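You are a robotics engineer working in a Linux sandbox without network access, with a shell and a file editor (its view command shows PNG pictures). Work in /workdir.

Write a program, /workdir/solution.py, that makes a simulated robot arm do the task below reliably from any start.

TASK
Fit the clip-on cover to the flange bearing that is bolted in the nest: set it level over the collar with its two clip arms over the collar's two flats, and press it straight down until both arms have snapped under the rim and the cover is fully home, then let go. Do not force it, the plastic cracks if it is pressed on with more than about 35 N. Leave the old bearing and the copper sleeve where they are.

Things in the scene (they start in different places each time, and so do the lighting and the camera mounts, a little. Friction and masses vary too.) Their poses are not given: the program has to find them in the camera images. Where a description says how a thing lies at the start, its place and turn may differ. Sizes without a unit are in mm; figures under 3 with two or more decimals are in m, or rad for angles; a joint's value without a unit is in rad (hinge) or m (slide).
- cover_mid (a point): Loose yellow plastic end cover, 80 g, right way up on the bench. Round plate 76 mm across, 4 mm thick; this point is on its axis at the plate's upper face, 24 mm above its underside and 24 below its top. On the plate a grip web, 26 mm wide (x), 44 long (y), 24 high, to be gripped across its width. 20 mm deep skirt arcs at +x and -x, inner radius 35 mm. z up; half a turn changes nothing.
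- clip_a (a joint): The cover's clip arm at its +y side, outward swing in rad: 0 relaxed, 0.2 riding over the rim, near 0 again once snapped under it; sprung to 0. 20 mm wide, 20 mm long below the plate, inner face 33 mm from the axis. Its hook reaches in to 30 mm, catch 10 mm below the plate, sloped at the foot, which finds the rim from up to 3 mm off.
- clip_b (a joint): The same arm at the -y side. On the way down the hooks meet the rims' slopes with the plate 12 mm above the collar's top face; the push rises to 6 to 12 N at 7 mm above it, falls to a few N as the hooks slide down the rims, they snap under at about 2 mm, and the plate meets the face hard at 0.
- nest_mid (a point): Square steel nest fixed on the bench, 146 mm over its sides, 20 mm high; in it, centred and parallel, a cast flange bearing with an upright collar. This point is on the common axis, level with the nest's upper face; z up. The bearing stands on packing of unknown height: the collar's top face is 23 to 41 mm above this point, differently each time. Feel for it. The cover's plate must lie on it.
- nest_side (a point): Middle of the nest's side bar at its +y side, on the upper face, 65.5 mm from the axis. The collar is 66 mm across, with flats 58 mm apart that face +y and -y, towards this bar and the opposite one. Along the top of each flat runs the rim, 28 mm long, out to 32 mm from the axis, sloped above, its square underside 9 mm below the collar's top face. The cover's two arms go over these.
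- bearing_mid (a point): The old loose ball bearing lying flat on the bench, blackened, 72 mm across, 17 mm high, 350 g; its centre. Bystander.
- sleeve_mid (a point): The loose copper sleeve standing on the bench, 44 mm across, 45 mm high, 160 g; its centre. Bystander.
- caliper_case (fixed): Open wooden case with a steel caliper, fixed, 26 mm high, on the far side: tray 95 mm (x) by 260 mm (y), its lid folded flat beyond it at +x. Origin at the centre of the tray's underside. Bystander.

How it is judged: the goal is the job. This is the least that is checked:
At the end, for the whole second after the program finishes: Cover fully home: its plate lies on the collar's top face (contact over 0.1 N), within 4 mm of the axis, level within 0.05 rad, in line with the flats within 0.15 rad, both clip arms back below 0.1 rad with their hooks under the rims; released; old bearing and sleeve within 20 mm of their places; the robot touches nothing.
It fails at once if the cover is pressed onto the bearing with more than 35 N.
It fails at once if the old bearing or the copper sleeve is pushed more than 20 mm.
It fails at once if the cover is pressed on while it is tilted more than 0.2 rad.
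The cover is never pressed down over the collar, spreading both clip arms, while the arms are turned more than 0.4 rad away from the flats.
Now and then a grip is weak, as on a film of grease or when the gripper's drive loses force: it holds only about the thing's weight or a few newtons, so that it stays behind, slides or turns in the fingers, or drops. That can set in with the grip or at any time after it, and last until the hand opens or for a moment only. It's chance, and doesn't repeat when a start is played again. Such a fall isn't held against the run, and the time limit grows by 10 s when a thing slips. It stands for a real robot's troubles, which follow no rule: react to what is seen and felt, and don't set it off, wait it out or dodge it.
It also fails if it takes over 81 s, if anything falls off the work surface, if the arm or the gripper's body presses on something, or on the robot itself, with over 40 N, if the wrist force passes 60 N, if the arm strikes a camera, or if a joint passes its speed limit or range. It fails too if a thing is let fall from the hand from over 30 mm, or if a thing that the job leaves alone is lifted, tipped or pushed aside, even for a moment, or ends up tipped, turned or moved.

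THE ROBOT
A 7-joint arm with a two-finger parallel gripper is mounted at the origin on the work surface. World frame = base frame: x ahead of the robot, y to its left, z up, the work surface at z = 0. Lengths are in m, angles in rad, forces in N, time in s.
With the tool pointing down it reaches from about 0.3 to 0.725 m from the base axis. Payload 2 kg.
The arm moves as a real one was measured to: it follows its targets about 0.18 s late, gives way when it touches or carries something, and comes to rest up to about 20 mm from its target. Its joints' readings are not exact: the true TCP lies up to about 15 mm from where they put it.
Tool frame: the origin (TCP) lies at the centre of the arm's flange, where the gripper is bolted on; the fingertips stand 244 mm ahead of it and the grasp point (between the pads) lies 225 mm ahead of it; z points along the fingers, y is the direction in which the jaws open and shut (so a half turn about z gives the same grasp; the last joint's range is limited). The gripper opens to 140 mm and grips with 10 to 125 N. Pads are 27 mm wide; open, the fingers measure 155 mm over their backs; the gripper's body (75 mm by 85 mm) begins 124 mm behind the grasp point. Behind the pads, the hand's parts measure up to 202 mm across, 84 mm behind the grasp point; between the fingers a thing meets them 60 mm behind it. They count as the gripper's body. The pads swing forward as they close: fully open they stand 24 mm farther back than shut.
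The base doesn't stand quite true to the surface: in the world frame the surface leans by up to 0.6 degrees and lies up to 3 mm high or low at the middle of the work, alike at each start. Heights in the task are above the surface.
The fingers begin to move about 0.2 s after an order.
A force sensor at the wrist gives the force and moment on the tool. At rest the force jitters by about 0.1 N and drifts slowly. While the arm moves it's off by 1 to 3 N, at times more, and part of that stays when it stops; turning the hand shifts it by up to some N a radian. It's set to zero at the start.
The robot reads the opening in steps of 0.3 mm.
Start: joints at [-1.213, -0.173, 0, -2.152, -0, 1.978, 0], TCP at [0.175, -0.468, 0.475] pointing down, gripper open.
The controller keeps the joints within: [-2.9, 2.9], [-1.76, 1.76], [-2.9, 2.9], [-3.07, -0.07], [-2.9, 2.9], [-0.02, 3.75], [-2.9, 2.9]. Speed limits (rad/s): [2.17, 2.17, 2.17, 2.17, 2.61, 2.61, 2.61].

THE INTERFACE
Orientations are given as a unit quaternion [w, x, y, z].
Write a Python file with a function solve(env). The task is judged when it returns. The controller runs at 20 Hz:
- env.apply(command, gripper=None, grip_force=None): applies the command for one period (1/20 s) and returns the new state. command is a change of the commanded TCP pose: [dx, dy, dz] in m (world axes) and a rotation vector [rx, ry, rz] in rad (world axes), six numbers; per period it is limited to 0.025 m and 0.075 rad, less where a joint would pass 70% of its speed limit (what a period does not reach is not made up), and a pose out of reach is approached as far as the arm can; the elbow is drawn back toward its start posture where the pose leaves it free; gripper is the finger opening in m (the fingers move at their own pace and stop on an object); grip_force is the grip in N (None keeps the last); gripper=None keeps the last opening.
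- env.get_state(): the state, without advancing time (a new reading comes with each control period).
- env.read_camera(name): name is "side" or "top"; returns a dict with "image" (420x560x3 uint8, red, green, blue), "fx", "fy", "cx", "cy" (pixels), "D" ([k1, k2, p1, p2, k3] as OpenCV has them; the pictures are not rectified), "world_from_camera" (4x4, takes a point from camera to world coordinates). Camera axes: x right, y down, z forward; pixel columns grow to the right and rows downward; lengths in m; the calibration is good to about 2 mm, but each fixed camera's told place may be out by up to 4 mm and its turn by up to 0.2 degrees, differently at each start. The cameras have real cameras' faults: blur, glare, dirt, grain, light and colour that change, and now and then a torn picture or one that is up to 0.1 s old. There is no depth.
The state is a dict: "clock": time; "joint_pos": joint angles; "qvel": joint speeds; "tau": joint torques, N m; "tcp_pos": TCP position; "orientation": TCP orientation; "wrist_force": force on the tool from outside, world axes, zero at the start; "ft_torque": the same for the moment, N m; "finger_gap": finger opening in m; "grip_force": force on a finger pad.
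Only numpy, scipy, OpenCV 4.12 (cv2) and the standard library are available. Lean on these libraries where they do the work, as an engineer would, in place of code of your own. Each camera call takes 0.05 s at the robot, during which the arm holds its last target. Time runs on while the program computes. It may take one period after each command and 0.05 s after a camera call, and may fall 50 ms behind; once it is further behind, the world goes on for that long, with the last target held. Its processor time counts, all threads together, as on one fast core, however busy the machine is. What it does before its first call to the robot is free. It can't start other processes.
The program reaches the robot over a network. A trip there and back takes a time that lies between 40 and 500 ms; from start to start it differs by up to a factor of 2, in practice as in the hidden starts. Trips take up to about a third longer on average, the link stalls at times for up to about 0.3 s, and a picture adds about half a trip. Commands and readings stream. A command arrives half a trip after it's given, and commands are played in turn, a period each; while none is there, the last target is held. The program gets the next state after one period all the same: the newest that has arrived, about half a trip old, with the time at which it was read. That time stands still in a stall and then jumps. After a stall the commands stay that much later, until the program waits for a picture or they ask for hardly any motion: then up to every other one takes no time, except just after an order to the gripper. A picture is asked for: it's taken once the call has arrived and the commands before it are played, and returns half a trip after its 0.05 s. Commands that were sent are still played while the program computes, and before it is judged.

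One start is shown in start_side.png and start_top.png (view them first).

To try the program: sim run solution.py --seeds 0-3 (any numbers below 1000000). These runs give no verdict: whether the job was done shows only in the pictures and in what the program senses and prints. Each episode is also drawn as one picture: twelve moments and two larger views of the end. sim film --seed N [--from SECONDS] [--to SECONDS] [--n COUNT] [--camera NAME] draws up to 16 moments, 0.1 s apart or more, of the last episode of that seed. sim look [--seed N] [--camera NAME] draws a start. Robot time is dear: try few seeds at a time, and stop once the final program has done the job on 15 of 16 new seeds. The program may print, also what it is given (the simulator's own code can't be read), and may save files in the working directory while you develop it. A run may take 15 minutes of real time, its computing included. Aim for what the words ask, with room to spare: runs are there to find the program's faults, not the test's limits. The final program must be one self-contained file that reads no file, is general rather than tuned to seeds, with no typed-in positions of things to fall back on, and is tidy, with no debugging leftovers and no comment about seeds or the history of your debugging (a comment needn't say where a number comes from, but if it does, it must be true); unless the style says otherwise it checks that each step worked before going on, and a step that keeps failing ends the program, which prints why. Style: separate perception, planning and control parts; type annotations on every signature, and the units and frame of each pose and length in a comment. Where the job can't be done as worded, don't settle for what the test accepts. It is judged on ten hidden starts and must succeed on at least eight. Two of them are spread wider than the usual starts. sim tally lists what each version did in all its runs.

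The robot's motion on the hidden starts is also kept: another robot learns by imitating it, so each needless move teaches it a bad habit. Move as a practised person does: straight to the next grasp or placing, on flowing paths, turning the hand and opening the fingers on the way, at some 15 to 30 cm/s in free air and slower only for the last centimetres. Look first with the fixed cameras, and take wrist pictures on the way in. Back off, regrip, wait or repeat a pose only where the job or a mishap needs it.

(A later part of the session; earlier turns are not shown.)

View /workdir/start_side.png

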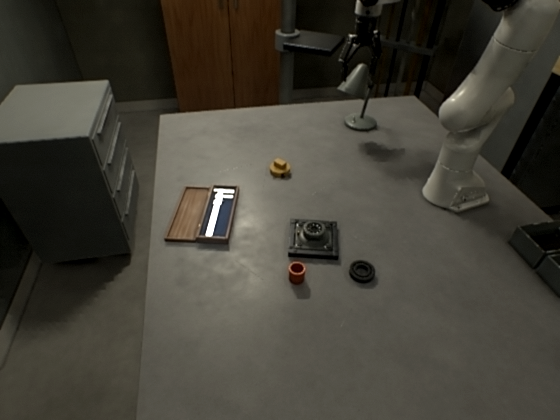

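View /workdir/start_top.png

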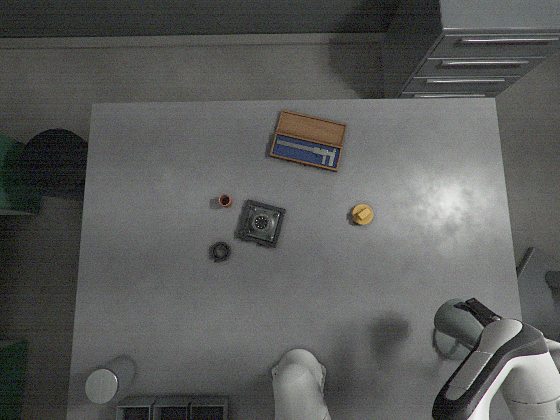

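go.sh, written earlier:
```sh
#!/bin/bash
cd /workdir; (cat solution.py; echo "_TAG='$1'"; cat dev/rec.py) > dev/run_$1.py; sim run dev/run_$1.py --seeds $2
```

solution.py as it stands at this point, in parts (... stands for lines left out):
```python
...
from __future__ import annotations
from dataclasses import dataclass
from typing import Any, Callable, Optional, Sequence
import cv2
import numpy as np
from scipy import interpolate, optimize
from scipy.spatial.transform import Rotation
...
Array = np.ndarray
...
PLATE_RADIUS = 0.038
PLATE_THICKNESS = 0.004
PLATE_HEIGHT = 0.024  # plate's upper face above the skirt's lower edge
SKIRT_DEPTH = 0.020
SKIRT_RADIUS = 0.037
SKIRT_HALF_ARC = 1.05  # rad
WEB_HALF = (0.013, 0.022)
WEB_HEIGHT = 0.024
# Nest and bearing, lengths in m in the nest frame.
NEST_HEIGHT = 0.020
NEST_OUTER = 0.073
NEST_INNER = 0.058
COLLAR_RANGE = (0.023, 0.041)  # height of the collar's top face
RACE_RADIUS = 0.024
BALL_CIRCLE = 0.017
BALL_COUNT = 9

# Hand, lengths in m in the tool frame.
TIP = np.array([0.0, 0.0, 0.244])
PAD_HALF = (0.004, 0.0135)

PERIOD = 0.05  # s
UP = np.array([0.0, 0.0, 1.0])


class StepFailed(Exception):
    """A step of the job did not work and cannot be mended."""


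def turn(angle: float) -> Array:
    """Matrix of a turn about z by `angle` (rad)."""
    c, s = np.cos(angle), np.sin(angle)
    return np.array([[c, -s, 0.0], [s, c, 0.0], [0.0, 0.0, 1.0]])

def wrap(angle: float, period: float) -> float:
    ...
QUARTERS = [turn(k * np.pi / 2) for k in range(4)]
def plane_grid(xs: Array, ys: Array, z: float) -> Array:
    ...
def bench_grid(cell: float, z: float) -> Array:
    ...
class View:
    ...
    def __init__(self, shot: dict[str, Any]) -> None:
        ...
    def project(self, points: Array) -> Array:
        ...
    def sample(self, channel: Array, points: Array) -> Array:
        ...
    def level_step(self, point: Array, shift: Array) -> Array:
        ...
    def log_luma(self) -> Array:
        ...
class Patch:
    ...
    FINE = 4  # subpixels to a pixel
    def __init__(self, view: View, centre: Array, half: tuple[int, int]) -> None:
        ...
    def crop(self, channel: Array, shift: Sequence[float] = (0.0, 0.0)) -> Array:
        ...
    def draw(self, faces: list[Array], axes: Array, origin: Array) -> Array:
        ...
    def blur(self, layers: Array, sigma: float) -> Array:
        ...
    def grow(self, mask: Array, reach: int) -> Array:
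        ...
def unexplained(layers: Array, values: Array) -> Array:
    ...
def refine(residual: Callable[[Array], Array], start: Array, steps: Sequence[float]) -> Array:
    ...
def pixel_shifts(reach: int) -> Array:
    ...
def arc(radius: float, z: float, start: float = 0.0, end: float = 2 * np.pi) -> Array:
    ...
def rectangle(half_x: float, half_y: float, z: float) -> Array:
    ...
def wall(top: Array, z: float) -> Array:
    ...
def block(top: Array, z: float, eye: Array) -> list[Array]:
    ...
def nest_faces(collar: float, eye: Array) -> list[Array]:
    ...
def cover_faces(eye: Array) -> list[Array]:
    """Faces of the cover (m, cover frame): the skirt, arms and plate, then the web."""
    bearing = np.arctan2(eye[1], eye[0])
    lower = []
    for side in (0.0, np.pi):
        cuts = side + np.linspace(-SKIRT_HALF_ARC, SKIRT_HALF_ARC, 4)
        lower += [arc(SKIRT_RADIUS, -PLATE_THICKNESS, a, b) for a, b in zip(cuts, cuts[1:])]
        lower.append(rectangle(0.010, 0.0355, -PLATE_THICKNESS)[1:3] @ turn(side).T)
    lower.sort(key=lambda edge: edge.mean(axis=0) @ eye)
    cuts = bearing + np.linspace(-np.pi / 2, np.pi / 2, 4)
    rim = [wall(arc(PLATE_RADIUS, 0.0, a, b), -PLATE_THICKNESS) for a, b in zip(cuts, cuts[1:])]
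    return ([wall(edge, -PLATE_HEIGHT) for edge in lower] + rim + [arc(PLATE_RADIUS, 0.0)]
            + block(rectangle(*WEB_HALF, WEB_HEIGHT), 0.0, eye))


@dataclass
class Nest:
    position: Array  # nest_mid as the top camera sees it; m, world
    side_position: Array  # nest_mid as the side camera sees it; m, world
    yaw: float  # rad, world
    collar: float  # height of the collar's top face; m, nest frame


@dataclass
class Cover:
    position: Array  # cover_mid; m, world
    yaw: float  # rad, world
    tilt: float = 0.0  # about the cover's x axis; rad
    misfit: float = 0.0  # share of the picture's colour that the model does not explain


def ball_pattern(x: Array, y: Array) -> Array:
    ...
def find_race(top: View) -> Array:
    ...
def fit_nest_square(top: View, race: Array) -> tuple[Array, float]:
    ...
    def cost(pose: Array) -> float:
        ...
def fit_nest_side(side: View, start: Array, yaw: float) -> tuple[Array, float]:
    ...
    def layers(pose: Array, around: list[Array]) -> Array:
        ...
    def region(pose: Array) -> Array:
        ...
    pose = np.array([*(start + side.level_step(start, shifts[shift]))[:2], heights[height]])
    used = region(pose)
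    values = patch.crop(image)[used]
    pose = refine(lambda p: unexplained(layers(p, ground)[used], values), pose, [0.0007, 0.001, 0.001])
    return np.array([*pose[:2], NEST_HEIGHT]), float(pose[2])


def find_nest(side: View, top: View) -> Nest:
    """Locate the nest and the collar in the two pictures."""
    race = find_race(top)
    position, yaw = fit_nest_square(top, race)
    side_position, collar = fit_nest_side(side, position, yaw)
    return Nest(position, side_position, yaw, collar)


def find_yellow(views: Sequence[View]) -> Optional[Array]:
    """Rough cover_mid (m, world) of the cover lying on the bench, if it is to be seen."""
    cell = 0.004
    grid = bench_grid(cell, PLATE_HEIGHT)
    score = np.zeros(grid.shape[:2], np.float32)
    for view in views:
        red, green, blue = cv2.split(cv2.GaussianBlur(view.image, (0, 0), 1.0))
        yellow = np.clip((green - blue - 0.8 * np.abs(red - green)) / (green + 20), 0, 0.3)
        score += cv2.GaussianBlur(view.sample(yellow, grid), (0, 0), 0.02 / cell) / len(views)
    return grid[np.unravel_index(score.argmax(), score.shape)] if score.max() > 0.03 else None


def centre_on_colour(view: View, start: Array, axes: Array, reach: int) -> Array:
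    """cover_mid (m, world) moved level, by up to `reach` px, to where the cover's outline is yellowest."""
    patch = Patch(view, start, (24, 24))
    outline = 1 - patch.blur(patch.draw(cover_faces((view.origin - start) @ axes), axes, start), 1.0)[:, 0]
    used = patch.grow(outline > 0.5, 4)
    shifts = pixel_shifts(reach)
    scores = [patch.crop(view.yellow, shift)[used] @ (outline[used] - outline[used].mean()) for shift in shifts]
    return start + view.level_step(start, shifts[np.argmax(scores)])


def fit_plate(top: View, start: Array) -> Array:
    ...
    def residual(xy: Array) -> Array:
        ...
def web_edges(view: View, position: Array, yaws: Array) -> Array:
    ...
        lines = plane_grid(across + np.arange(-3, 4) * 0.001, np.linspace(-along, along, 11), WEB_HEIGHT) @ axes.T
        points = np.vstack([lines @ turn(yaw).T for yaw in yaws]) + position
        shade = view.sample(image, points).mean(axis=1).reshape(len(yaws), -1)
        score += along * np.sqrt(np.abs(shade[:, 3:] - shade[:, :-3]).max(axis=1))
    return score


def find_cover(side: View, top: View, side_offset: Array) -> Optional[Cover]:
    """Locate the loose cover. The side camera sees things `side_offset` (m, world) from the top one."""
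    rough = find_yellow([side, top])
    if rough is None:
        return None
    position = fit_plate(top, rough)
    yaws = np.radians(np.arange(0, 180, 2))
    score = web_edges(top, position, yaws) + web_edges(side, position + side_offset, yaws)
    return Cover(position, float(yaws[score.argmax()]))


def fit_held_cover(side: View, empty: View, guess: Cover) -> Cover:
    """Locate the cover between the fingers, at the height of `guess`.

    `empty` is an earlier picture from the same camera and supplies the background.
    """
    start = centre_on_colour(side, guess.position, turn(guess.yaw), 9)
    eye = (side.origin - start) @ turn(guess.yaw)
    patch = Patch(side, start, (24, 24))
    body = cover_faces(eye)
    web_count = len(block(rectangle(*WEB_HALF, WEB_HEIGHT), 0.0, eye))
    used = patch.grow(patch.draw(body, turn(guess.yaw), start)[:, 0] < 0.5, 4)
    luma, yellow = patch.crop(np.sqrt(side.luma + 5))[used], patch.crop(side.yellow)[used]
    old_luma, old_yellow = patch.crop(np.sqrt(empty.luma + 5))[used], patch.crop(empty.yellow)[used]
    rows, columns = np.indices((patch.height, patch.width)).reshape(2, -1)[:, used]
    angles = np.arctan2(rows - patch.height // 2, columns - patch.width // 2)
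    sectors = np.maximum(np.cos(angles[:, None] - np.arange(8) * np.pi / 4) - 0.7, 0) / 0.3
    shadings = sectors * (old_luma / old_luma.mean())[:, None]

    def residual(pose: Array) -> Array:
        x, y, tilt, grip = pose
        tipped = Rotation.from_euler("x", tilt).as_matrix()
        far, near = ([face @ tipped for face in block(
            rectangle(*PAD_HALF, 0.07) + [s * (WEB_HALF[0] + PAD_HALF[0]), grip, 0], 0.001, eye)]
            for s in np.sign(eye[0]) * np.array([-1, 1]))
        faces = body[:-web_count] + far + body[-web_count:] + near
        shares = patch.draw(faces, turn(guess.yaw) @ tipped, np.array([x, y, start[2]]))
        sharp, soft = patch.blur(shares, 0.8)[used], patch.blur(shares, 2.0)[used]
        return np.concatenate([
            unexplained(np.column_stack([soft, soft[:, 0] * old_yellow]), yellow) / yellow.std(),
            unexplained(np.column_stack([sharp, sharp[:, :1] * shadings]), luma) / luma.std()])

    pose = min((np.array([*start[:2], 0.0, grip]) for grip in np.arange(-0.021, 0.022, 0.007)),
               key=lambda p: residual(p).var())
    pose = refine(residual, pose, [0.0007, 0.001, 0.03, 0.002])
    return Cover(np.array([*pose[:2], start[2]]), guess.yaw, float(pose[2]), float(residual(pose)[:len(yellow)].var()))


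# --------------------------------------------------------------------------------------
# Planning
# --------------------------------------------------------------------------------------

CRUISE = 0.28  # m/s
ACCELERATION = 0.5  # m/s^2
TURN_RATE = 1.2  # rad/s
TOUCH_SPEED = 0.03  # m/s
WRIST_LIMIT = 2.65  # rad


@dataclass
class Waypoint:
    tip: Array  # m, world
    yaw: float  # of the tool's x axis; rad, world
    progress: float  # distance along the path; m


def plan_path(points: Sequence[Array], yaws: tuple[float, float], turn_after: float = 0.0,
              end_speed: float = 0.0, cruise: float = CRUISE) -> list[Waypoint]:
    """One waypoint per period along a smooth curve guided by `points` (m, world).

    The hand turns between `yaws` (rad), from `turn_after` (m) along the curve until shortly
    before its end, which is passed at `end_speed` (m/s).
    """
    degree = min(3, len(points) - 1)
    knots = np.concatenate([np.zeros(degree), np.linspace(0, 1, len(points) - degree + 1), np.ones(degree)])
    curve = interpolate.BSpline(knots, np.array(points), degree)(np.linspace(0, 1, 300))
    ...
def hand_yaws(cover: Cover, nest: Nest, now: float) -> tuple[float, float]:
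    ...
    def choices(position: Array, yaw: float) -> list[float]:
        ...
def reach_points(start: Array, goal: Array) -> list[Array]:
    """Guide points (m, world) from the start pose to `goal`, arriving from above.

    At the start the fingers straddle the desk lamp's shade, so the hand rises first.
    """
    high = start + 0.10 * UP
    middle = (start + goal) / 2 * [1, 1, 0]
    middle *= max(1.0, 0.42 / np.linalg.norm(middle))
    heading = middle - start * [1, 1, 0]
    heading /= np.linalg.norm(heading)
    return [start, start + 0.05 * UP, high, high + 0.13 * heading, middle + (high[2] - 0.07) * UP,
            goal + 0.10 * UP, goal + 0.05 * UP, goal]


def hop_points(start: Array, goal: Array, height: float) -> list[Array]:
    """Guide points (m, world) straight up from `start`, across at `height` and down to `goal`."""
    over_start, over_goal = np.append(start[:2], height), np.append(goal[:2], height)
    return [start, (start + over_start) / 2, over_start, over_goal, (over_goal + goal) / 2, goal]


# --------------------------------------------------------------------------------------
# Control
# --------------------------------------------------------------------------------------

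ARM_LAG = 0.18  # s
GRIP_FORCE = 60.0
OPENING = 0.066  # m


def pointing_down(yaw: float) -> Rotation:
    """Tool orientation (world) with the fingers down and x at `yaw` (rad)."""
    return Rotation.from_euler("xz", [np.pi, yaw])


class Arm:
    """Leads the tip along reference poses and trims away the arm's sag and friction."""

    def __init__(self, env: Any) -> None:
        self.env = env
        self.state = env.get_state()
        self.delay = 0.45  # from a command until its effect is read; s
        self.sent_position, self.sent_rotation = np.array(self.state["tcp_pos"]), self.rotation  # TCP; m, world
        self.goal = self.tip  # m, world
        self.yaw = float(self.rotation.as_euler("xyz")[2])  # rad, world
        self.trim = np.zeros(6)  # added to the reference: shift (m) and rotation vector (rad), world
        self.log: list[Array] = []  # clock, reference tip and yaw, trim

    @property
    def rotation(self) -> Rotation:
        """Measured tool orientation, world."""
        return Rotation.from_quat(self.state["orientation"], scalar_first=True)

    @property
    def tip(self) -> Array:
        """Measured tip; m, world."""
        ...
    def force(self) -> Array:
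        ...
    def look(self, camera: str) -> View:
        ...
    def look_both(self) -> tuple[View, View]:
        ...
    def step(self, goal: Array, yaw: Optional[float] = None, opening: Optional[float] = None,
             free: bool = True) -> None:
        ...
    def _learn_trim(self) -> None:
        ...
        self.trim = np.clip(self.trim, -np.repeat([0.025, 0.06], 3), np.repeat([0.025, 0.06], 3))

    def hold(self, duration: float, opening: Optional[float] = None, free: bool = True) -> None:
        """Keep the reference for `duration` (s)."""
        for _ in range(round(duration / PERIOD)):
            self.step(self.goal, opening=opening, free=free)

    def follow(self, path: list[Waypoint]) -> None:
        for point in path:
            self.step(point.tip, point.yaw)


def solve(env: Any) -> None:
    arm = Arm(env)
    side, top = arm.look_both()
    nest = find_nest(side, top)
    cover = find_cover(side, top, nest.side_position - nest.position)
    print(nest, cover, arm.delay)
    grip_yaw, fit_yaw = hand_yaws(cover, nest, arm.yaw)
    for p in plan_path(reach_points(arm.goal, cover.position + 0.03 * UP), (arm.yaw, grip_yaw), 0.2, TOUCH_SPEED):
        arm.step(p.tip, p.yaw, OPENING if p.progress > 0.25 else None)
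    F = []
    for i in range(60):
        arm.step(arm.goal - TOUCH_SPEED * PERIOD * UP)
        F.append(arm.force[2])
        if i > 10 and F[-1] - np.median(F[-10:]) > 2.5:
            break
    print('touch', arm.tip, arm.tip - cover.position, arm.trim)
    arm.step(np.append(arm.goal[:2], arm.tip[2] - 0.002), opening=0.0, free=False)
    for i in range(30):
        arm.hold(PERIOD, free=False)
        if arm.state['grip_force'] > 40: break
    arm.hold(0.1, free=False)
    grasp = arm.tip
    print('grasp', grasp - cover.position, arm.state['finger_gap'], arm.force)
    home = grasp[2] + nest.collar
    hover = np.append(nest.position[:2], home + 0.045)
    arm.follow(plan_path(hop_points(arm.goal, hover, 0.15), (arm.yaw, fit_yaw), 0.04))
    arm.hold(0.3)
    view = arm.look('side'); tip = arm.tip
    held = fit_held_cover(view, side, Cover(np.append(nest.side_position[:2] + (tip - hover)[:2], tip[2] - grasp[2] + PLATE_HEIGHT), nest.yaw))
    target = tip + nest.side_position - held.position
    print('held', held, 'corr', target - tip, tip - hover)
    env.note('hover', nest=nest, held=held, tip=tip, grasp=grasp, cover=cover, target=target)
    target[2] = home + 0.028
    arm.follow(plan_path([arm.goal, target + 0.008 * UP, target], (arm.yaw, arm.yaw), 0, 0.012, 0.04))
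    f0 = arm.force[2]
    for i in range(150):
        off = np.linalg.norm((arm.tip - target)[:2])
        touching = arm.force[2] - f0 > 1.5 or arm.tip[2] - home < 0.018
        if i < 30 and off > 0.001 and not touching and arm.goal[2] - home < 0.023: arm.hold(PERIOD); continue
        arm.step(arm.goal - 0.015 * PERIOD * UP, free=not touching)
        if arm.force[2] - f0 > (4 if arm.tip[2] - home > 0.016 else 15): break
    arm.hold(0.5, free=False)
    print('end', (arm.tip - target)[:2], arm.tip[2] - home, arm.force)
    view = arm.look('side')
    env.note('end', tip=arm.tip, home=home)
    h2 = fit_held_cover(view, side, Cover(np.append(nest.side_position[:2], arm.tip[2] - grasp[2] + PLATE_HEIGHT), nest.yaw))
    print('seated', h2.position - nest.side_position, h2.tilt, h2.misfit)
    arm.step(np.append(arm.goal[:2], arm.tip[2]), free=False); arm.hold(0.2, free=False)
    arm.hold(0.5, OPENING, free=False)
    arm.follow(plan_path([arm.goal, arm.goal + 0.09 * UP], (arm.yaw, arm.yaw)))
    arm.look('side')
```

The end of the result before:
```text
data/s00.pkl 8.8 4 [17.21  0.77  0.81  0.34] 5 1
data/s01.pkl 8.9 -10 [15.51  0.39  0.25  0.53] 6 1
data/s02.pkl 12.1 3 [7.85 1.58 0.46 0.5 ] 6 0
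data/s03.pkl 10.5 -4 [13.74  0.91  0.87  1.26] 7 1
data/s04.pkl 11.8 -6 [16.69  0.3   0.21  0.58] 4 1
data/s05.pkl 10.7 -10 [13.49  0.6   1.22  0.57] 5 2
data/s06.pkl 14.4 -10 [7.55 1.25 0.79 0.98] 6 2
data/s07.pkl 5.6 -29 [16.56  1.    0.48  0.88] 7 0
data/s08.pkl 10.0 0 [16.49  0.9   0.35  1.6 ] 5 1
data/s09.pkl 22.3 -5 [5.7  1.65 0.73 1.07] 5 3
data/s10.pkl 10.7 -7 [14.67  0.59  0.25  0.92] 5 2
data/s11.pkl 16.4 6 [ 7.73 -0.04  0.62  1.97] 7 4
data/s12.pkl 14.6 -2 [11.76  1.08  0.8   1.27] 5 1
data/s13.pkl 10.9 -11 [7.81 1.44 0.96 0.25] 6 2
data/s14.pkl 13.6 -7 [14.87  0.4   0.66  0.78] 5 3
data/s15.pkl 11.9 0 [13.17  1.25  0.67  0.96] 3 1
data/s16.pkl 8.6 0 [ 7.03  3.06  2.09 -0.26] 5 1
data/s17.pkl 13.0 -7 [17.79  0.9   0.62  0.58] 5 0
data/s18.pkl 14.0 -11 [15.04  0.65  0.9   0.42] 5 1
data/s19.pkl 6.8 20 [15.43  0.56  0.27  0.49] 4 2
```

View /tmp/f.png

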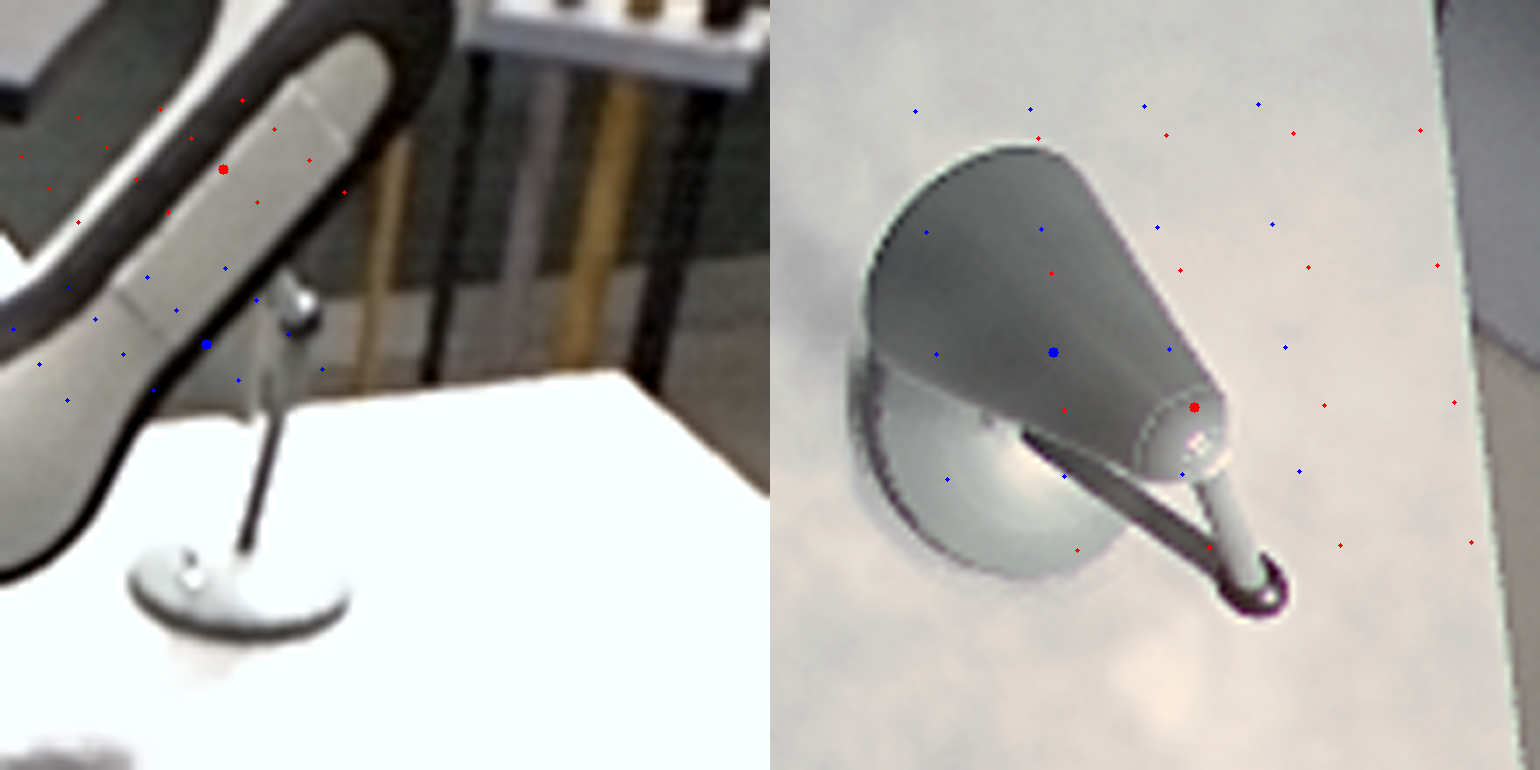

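```bash
cd /workdir; python3 - <<'E'
s=open('solution.py').read()
s=s[:s.index('def solve(env')]
def rep(a,b):
    global s
    assert s.count(a)==1,a
    s=s.replace(a,b)
def between(a,b,new):
    global s
    i=s.index(a); j=s.index(b,i) if b else len(s); s=s[:i]+new+s[j:]

rep('''class StepFailed(Exception):
    """A step of the job did not work and cannot be mended."""
''','''class StepFailed(Exception):
    """A step of the job did not work; the message says why."""
''')
rep("BALL_COUNT = 9\n","BALL_COUNT = 9\nNIPPLE = (0.047, 0.025)  # grease nipple: out along x, and below the collar's top face\n")
between('def find_nest(','def find_yellow','''def turn_to_flats(top: View, position: Array, yaw: float, collar: float) -> float:
    """The nest's yaw (rad, world), from the `yaw` of its sides and its `position` (m, world).

    The square looks the same after a quarter turn and the flats are too small to see, but
    the brass grease nipple and one of the nine balls lie on the x axis, between the flats.
    """
    warm = top.image[..., 0] - top.image[..., 2]
    warm = cv2.GaussianBlur(warm, (0, 0), 0.7) - cv2.GaussianBlur(warm, (0, 0), 3.0)
    span = np.arange(-24, 25) * 0.001
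    noise = top.sample(warm, plane_grid(2 * span, 2 * span, 0.0) + position).std() + 1e-3
    spot = plane_grid(NIPPLE[0] + span[20:-20], span[22:-22], collar - NIPPLE[1])
    nipple = [top.sample(warm, spot @ (turn(yaw) @ axes).T + position).max() / noise for axes in QUARTERS]
    race = plane_grid(span, span, collar)
    balls = (top.sample(top.luma, race @ turn(yaw).T + position) * ball_pattern(race[..., 0], race[..., 1])).sum()
    evidence = max(nipple[::2]) - max(nipple[1::2]) + 3 * np.cos(2 * np.angle(balls))
    return yaw if evidence > 0 else wrap(yaw + np.pi / 2, np.pi)


def find_nest(side: View, top: View) -> Nest:
    """Locate the nest and the collar in the two pictures."""
    position, yaw = fit_nest_square(top, find_race(top))
    side_position, collar = fit_nest_side(side, position, yaw)
    if not COLLAR_RANGE[0] - 0.005 < collar < COLLAR_RANGE[1] + 0.005:
        raise StepFailed("the two pictures of the nest do not agree")
    return Nest(position, side_position, turn_to_flats(top, position, yaw, collar), collar)


''')
between('def find_yellow','def centre_on_colour','''def find_yellow(views: Sequence[View], heights: Sequence[float]) -> Array:
    """Rough cover_mid (m, world), at whichever of `heights` (m, world) the views agree best."""
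    cell = 0.004
    maps = []
    for view in views:
        red, green, blue = cv2.split(cv2.GaussianBlur(view.image, (0, 0), 1.0))
        maps.append(np.clip((green - blue - 0.8 * np.abs(red - green)) / (green + 20), 0, 0.3))
    peaks = []
    for height in heights:
        grid = bench_grid(cell, height)
        plan = sum(view.sample(yellow, grid) for view, yellow in zip(views, maps)) / len(views)
        score = cv2.GaussianBlur(plan, (0, 0), 0.02 / cell)
        peaks.append((score.max(), grid[np.unravel_index(score.argmax(), score.shape)]))
    best, position = max(peaks, key=lambda peak: peak[0])
    if best < 0.03:
        raise StepFailed("the cover is not to be seen")
    return position


''')
between('def find_cover(','def fit_held_cover','''def find_cover(side: View, top: View, nest: Nest, heights: Sequence[float]) -> Cover:
    """Locate the loose cover, whose cover_mid is at one of `heights` (m, world)."""
    position = fit_plate(top, find_yellow([side, top], heights))
    side_position = position + nest.side_position - nest.position
    if len(heights) > 1:
        side_position = centre_on_colour(side, side_position, np.eye(3), 3)
    yaws = np.radians(np.arange(0, 180, 2))
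    score = web_edges(top, position, yaws) + web_edges(side, side_position, yaws)
    return Cover(position, float(yaws[score.argmax()]))


''')
between('def fit_held_cover','    body = cover_faces(eye)','''def fit_cover_side(side: View, empty: View, guess: Cover, held: bool) -> Cover:
    """Locate the cover in the side view, at the height of `guess`.

    `empty` is an earlier picture from the same camera and supplies the background. If the
    cover is `held`, the pads are drawn too and its tilt between them is fitted.
    """
    start = centre_on_colour(side, guess.position, turn(guess.yaw), 9)
    eye = (side.origin - start) @ turn(guess.yaw)
    patch = Patch(side, start, (24, 24))
''')
between('    def residual(pose: Array) -> Array:\n        x, y, tilt, grip','\n\n# ------','''    def residual(pose: Array) -> Array:
        """`pose` is x, y (m, world), the pads' place along the web (m) and the tilt (rad)."""
        x, y, grip, tilt = np.pad(pose, (0, 4 - len(pose)))
        tipped = Rotation.from_euler("x", tilt).as_matrix()
        faces = body
        if held:
            pad = rectangle(*PAD_HALF, 0.07) + [0, grip, 0]
            outward = np.array([np.copysign(WEB_HALF[0] + PAD_HALF[0], eye[0]), 0, 0])
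            far, near = ([face @ tipped for face in block(pad + s * outward, 0.001, eye)] for s in (-1, 1))
            faces = body[:-web_count] + far + body[-web_count:] + near
        shares = patch.draw(faces, turn(guess.yaw) @ tipped, np.array([x, y, start[2]]))
        sharp, soft = patch.blur(shares, 0.8)[used], patch.blur(shares, 2.0)[used]  # colour is the blurrier
        return np.concatenate([
            unexplained(np.column_stack([soft, soft[:, 0] * old_yellow]), yellow) / yellow.std(),
            unexplained(np.column_stack([sharp, sharp[:, :1] * shadings]), luma) / luma.std()])

    steps = [0.0007, 0.001, 0.002, 0.03]
    pose, tilt, grip = start[:2], 0.0, 0.0
    if held:
        pose = min((np.append(pose, grip) for grip in np.arange(-0.021, 0.022, 0.007)),
                   key=lambda p: residual(p).var())
        tipped_pose = refine(residual, np.append(pose, 0.0), steps)
        pose, tilt = tipped_pose[:3], float(tipped_pose[3])
    pose = refine(residual, pose, steps[:len(pose)])
    return Cover(np.append(pose[:2], start[2]), guess.yaw, tilt, float(residual(pose)[:len(yellow)].var()), pose[-1])


def seat_position(nest: Nest) -> Array:
    """cover_mid (m, world) of the fitted cover, as the side camera would see it."""
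    return nest.side_position + (nest.collar + PLATE_THICKNESS) * UP


def looks_seated(side: View, empty: View, nest: Nest) -> bool:
    """Whether the side view shows the released cover home on the collar.

    Resting on its hooks it would appear some 13 mm farther from the camera.
    """
    seat = seat_position(nest)
    cover = fit_cover_side(side, empty, Cover(seat, nest.yaw), held=False)
    print('DBG seated', cover.position - seat, cover.misfit)
    return cover.misfit < MAX_MISFIT and np.linalg.norm(cover.position - seat) < 0.006
''')
rep("does not explain\n","does not explain\n    grip: float = 0.0\n")
rep("@dataclass\nclass Nest:","MAX_MISFIT = 0.3\n\n\n@dataclass\nclass Nest:")
rep("TOUCH_SPEED = 0.03  # m/s\n","")
rep('''middle + (high[2] - 0.07) * UP,
            goal + 0.10 * UP, goal + 0.05 * UP, goal]''','''middle + (high[2] - drop) * UP,
            goal + 0.14 * UP, goal + 0.06 * UP, goal]''')
rep("    heading /= np.linalg.norm(heading)\n","    drop = 0.3 * max(0.0, np.linalg.norm(heading) - 0.2)\n    heading /= np.linalg.norm(heading)\n")
rep('''(over_goal + goal) / 2, goal]
''','''(over_goal + goal) / 2, goal]


def vantage(place: Array) -> Array:
    """Tip position (m, world) from which the arm hides `place` (m, world) from neither camera."""
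    azimuth = np.arctan2(place[1], place[0])
    azimuth += -0.65 if azimuth > -0.05 else 0.65
    return np.array([0.37 * np.cos(azimuth), 0.37 * np.sin(azimuth), 0.18])
''')
between('    def follow(self',None,'''    def move(self, points: Sequence[Array], yaw: Optional[float] = None, turn_after: float = 0.0,
             end_speed: float = 0.0, cruise: float = CRUISE,
             stop: Callable[[], bool] = lambda: False) -> bool:
        """Follow a curve guided by `points` (m, world), ending at `yaw` (rad, world).

        Returns False, after braking, if `stop` comes true on the way.
        """
        yaws = (self.yaw, self.yaw if yaw is None else yaw)
        for point in plan_path(points, yaws, turn_after, end_speed, cruise):
            stride, before = point.tip - self.goal, self.goal[2]
            self.step(point.tip, point.yaw, free=point.tip[2] <= before)
            if stop():
                for share in (0.75, 0.5, 0.25):
                    self.step(self.goal + share * stride, free=False)
                return False
        return True

    def touch_down(self, slow_below: float, floor: float) -> bool:
        """Descend until the hand touches something; False if it reaches `floor` instead.

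        `slow_below` and `floor` are tip heights (m, world).
        """
        forces = [self.force[2]]
        while self.tip[2] > floor and self.goal[2] > floor - 0.03:
            speed = np.interp(self.goal[2] - slow_below, [0.0, 0.012], [TOUCH_SPEED, APPROACH_SPEED])
            self.step(self.goal - speed * PERIOD * UP)
            forces.append(self.force[2])
            if forces[-1] - np.median(forces[-16:]) > (2.0 if len(forces) > 14 else 5.0):
                return True
        return False

    def ease_off(self, opening: Optional[float] = None, rise: float = 0.0) -> None:
        """Stop pushing: bring the reference back to the tip, plus `rise` (m), and order `opening` (m)."""
        start, end = self.goal, np.append(self.goal[:2], self.tip[2] + rise)
        for share in (0.4, 0.8, 1.0):
            self.step(start + share * (end - start), opening=opening, free=False)


class Job:
    """The job's steps, each checked, and what is done about mishaps."""

    def __init__(self, arm: Arm) -> None:
        self.arm = arm
        self.empty, self.nest, self.cover = self.survey()
        self.grip_yaw, self.fit_yaw = hand_yaws(self.cover, self.nest, arm.yaw)
        self.bench_spot: Optional[Array] = None  # tip with the cover gripped on the bench; m, world

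    def survey(self) -> tuple[View, Nest, Cover]:
        """Find the nest and the cover; also returns the side view of the bare nest."""
        for tries_left in (2, 1, 0):
            side, top = self.arm.look_both()
            try:
                nest = find_nest(side, top)
                return side, nest, find_cover(side, top, nest, [PLATE_HEIGHT])
            except StepFailed:
                if not tries_left:
                    raise

    def run(self) -> None:
        self.reach()
        for _ in range(MAX_TRIES):
            try:
                self.grip()
                self.carry()
                self.fit()
                self.release()
                return
            except Regrip as mishap:
                print(f"Gripping again: {mishap}")
                self.set_down()
            except CoverLost as mishap:
                print(f"Looking again: {mishap}")
                if self.search():
                    return
        raise StepFailed(f"the cover is not fitted after {MAX_TRIES} tries")

    def holding(self) -> bool:
        return abs(self.arm.state["finger_gap"] - 2 * WEB_HALF[0]) < 0.006

    def grip_is_firm(self) -> bool:
        return self.holding() and self.arm.state["grip_force"] > GRIP_FORCE / 3

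    def home_height(self) -> float:
        """Tip height (m, world) with the cover home and the fingertips on its plate."""
        return self.bench_height + self.nest.collar

    def reach(self) -> None:
        """Bring the hand from its start to just above the cover, narrowing the jaws on the way."""
        points = reach_points(self.arm.goal, self.cover.position + ABOVE_WEB * UP)
        for point in plan_path(points, (self.arm.yaw, self.grip_yaw), LAMP_CLEARED, APPROACH_SPEED):
            self.arm.step(point.tip, point.yaw, OPENING if point.progress > LAMP_CLEARED else None)

    def grip(self) -> None:
        """Feel for the plate with the fingertips and close on the web."""
        arm, plate = self.arm, self.cover.position[2]
        if not arm.touch_down(plate, plate - 0.022):
            raise CoverLost("the fingertips did not meet the plate")
        print('DBG touch', arm.tip - self.cover.position, arm.trim)
        if plate == PLATE_HEIGHT and arm.tip[2] > plate + 0.012:
            raise CoverLost("a finger met something above the plate")
        arm.ease_off(0.0, PAD_SWING)
        for _ in range(30):
            arm.hold(PERIOD, free=False)
            if self.grip_is_firm():
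                break
        else:
            if self.holding():
                raise Regrip("the grip is weak")
            raise CoverLost("the jaws did not close on the web")
        print('DBG grasp', arm.tip - self.cover.position, arm.state['finger_gap'], arm.force)
        if self.bench_spot is None:
            self.bench_spot = arm.tip
        self.bench_height = self.bench_spot[2]

    def carry(self) -> None:
        """Carry the cover to just above the collar, turning it into line with the flats."""
        arm = self.arm
        lift_off = arm.tip
        hover = np.append(self.nest.position[:2], self.home_height() + HOVER)

        def slipped() -> bool:
            return not (self.grip_is_firm() if arm.tip[2] < lift_off[2] + 0.005 else self.holding())

        height = max(hover[2], lift_off[2] + 0.03) + 0.035
        if arm.move(hop_points(arm.goal, hover, height), self.fit_yaw, 0.04, stop=slipped):
            arm.hold(0.25)
        elif arm.tip[2] < lift_off[2] + 0.05 and self.cover.position[2] == PLATE_HEIGHT:
            raise Regrip("the grip gave way as the hand rose")
        else:
            raise CoverLost("the cover dropped on the way")

    def aim(self, height: Optional[float] = None) -> Array:
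        """Tip position (m, world) that puts the cover on the collar's axis, from a side picture.

        One picture cannot tell distance from height, so the cover's `height` (m, world) is
        either given or taken from how far the hand has risen from the bench.
        """
        arm, nest = self.arm, self.nest
        for _ in range(3):
            side, tip = arm.look("side"), arm.tip
            if not self.holding():
                raise CoverLost("the cover dropped over the nest")
            z = tip[2] - self.bench_height + PLATE_HEIGHT if height is None else height
            guess = np.append((tip + nest.side_position - nest.position)[:2], z)
            cover = fit_cover_side(side, self.empty, Cover(guess, nest.yaw), held=True)
            print('DBG held', cover, 'corr', nest.side_position - cover.position, 'tip', tip)
            arm.env.note('hover', nest=nest, held=cover, tip=tip, grasp=self.bench_spot, cover=self.cover)
            if cover.misfit < MAX_MISFIT and abs(cover.tilt) < MAX_TILT:
                return tip + (nest.side_position - cover.position) * [1, 1, 0]
        raise Regrip("the cover does not sit level in the fingers")

    def fit(self) -> None:
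        """Line the cover up with the collar and press it home."""
        target = self.aim()
        for _ in range(MAX_TRIES):
            if self.press(target):
                return
            print("The cover met the collar's top face; aiming again")
            if abs(self.arm.tip[2] - self.home_height() - SKIRT_DEPTH) > 0.007:
                raise Regrip("the cover has slid in the fingers")
            self.arm.ease_off(rise=-0.003)
            target = self.aim(seat_position(self.nest)[2] + SKIRT_DEPTH)
            self.arm.move([self.arm.goal, self.arm.goal + 0.02 * UP], cruise=0.08)
        raise Regrip("the cover does not go over the collar")

    def press(self, target: Array) -> bool:
        """Lower the cover at `target` (m, world) and press; False if it stops short of home."""
        arm, home = self.arm, self.home_height()
        entry = np.append(target[:2], home + SKIRT_DEPTH + 0.008)
        arm.move([arm.goal, entry + 0.6 * max(arm.goal[2] - entry[2], 0) * UP, entry], end_speed=PRESS_SPEED, cruise=0.06)
        forces, touching, last_push = [arm.force], False, 0.0
        while arm.goal[2] > arm.tip[2] - 0.045 and arm.tip[2] > home - 0.010:
            if not self.holding():
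                raise CoverLost("the cover dropped at the collar")
            height = arm.tip[2] - home
            if not touching:
                forces.append(arm.force)
            load = arm.force - np.median(forces[-20:], axis=0)
            touching = touching or load[2] > 2.0 or height < SKIRT_DEPTH - 0.004
            push, last_push = min(load[2], last_push), load[2]  # a single reading may be the snap's jolt
            if push > np.interp(height, [0.013, 0.016, 0.024, 0.027], [HOME_FORCE, ENTRY_FORCE, ENTRY_FORCE, 2.0]):
                break
            if touching:
                stride = np.append(SIDE_YIELD * np.clip(load[:2], -5, 5), -PRESS_SPEED)
            else:
                astray = np.linalg.norm((arm.tip - target)[:2])
                stride = -PRESS_SPEED * np.interp(astray, [0.001, 0.0025], [1.0, 0.15]) * UP
            arm.step(arm.goal + stride * PERIOD, free=not touching)
            if touching and 'dbg' not in dir():
                dbg = 1; print('DBG first', (arm.tip - target)[:2], height, load)
        if arm.tip[2] - home > HOME_TOLERANCE:
            arm.hold(arm.delay, free=False)
        print('DBG end', (arm.tip - target)[:2], arm.tip[2] - home, arm.force)
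        arm.env.note('end', tip=arm.tip, home=home, target=target)
        if arm.tip[2] < home - 0.010:
            raise CoverLost("the cover did not meet the collar")
        if HOME_TOLERANCE < arm.tip[2] - home < 0.014:
            return True
        return arm.tip[2] - home < HOME_TOLERANCE

    def release(self) -> None:
        """Let go, rise clear and check in a picture that the cover is home."""
        arm = self.arm
        arm.ease_off(OPENING)
        arm.hold(0.25, free=False)
        arm.move([arm.goal, arm.goal + 0.09 * UP])
        if not any(looks_seated(arm.look("side"), self.empty, self.nest) for _ in range(2)):
            raise CoverLost("the cover does not look home")

    def set_down(self) -> None:
        """Bring the hand back down where the cover lay on the bench and open it there."""
        arm = self.arm
        spot = self.cover.position if self.bench_spot is None else self.bench_spot
        self.cover = Cover(np.append(spot[:2], PLATE_HEIGHT), self.cover.yaw)
        if np.linalg.norm((arm.goal - spot)[:2]) > 0.05:
            arm.move(hop_points(arm.goal, spot + ABOVE_WEB * UP, self.home_height() + HOVER + 0.035),
                     self.grip_yaw, 0.03, APPROACH_SPEED)
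        else:
            arm.hold(arm.delay, free=False)
            if not self.holding():
                arm.hold(0.4, OPENING, free=False)
            arm.move([arm.goal, np.append(spot[:2], min(arm.goal[2], spot[2] + ABOVE_WEB))], self.grip_yaw)
        if self.holding():
            arm.touch_down(spot[2] + 0.01, spot[2] - 0.004)
            arm.ease_off(OPENING, 0.008)
            arm.hold(arm.delay + 0.2, free=False)
        else:
            arm.hold(PERIOD, OPENING)

    def search(self) -> bool:
        """Stand clear, find the cover again and go above it; True if it turns out to be home."""
        arm = self.arm
        arm.hold(0.3, OPENING, free=False)
        arm.move(hop_points(arm.goal, vantage(arm.tip), 0.19)[:-2])
        arm.hold(0.2)
        side, top = arm.look_both()
        self.cover = find_cover(side, top, self.nest, PLATE_HEIGHT + 0.006 * np.arange(12))
        print('DBG found', self.cover)
        if np.linalg.norm((self.cover.position - self.nest.position)[:2]) > NEST_OUTER * 1.5 + PLATE_RADIUS:
            self.cover = find_cover(side, top, self.nest, [PLATE_HEIGHT])
        elif looks_seated(side, self.empty, self.nest):
            return True
        self.grip_yaw, self.fit_yaw = hand_yaws(self.cover, self.nest, arm.yaw)
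        above = self.cover.position + ABOVE_WEB * UP
        arm.move(hop_points(arm.goal, above, arm.goal[2])[2:], self.grip_yaw, end_speed=APPROACH_SPEED)
        return False


def solve(env: Any) -> None:
    """Do the job, or say why it could not be done."""
    try:
        Job(Arm(env)).run()
        print("The cover is home.")
    except StepFailed as failure:
        print(f"Stopped: {failure}")
''')
rep("OPENING = 0.066  # m\n",'''OPENING = 0.066  # m
PAD_SWING = 0.004  # how far the pads advance as they close on the web; m
LAMP_CLEARED = 0.22  # distance along the first path after which the hand may turn and narrow; m
ABOVE_WEB = 0.035  # tip height above the plate from which the hand feels its way down; m
HOVER = 0.045  # plate height above the collar for the aiming picture; m
APPROACH_SPEED = 0.045  # m/s
TOUCH_SPEED = 0.018  # m/s
PRESS_SPEED = 0.013  # m/s
SIDE_YIELD = 0.001  # m/s per N of sideways force
ENTRY_FORCE = 8.0  # most that is spent on getting the skirt over the collar; N
HOME_FORCE = 14.0  # more than the clip arms need; N
HOME_TOLERANCE = 0.005  # m
MAX_TILT = 0.13  # rad
MAX_TRIES = 4


class Regrip(StepFailed):
    """The grip is poor, but it is known where the cover is."""


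class CoverLost(StepFailed):
    """The cover is not where it should be."""
''')
open('solution.py','w').write(s)
E
dev/go.sh b 1,3,4,5 || dev/go.sh b 3-6
```

```text
seed 1: ran (20.84 s, 0.21 s of it while the program computed)
  peaks (forces smoothed over 0.04 s; joint_speed as a share of its limit): {'wrist_N': 18.94, 'joint_speed': 0.33}
  printed:
    DBG touch [ 0.0023 -0.0025 -0.0065] [ 0.0021 -0.0006  0.0007 -0.0059 -0.0134 -0.0137]
    DBG grasp [ 0.0077 -0.0023 -0.002 ] 0.023436000000000002 [0.7366 0.4894 1.334 ]
    DBG held Cover(position=array([ 0.6221, -0.0076,  0.1031]), yaw=0.5373859940217267, tilt=0.017203067496173105, misfit=0.027462139316868972, grip=np.float64(0.005949455556579875)) corr [ 0.0116 -0.0087 -0.0831] tip [ 0.6222 -0.0172  0.1011]
    DBG first [-0.0008  0.0012] 0.015354851216760883 [ 0.0585  0.4463 -1.0309]
    DBG end [-0.0012  0.0025] 0.0019673450117663124 [-5.8321  1.1897 15.4918]
    DBG seated [0.0002 0.0003 0.    ] 0.010687400757607221
    The cover is home.
    rec 1f4825
seed 3: ran (20.6 s, 0.22 s of it while the program computed)
  peaks (forces smoothed over 0.04 s; joint_speed as a share of its limit): {'wrist_N': 17.48, 'joint_speed': 0.38}
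  printed:
    DBG touch [ 0.0024 -0.0008 -0.0075] [ 0.0038  0.0027  0.0005  0.0055 -0.0183 -0.0128]
    DBG grasp [ 0.0071  0.0018 -0.003 ] 0.023436000000000002 [ 0.4863 -0.2604 -0.0771]
    DBG held Cover(position=array([ 0.5703, -0.0283,  0.1018]), yaw=0.09406738265691224, tilt=0.025259688610347737, misfit=0.13392636412814107, grip=np.float64(-0.009612046304015718)) corr [ 0.0064 -0.0075 -0.0818] tip [ 0.5714 -0.0402  0.0988]
    DBG first [0.0008 0.0016] 0.015972996697246784 [ 0.2423  0.1539 -0.1002]
    DBG end [-0.0009  0.0014] -0.002440083415804005 [-4.8244  0.8018 13.7043]
    DBG seated [0.0004 0.0025 0.    ] 0.10784180664189211
    The cover is home.
    rec 82967c
seed 4: ran (19.76 s, 0.21 s of it while the program computed)
  peaks (forces smoothed over 0.04 s; joint_speed as a share of its limit): {'wrist_N': 19.11, 'joint_speed': 0.38}
  printed:
    DBG touch [ 0.0025  0.0012 -0.0054] [ 0.0012  0.005   0.0008  0.0208 -0.0043  0.0139]
    DBG grasp [ 0.0053  0.0041 -0.0011] 0.023436000000000002 [ 0.2885 -0.0676  0.5895]
    DBG held Cover(position=array([0.5196, 0.1173, 0.1059]), yaw=-0.5043496690473281, tilt=0.02517147792695696, misfit=0.16353145717087245, grip=np.float64(0.02447050260334643)) corr [ 0.0078 -0.0033 -0.0859] tip [0.5255 0.1129 0.1048]
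    DBG first [0.0003 0.0005] 0.015698912292880153 [-0.2043 -0.0942 -0.2908]
    DBG end [-0.0001  0.0016] -0.001814402786619089 [-5.6226 -0.8472 14.6206]
    DBG seated [0.0001 0.001  0.    ] 0.07518195557023837
    The cover is home.
    rec 42a22c
seed 5: ran (18.7 s, 0.14 s of it while the program computed)
  peaks (forces smoothed over 0.04 s; joint_speed as a share of its limit): {'wrist_N': 18.08, 'joint_speed': 0.48}
  printed:
    DBG touch [ 0.0009 -0.     -0.0071] [ 0.0031 -0.0018  0.0004 -0.0118 -0.016  -0.0109]
    DBG grasp [ 0.0058  0.0003 -0.0031] 0.023436000000000002 [ 0.5086 -0.9574  0.5063]
    DBG held Cover(position=array([ 0.5582, -0.0089,  0.0934]), yaw=-0.25214335695701384, tilt=0.01792838413552751, misfit=0.02732435792936411, grip=np.float64(-0.02133408732797152)) corr [ 0.0066 -0.0083 -0.0734] tip [ 0.5576 -0.0245  0.0903]
    DBG first [0.0014 0.0021] 0.015723224949977133 [-0.2896  0.1877 -0.5417]
    DBG end [0.0017 0.0036] 0.0018235278296959145 [-4.9906  0.4651 14.3417]
    DBG seated [ 0.0038 -0.0002  0.    ] 0.02390292340552682
    The cover is home.
    rec 7ecaff
seed 1 drawn, picture: /workdir/pics/film_31_1.png
seed 3 drawn, picture: /workdir/pics/film_31_3.png
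seed 4 drawn, picture: /workdir/pics/film_31_4.png
seed 5 drawn, picture: /workdir/pics/film_31_5.png
4 run
```

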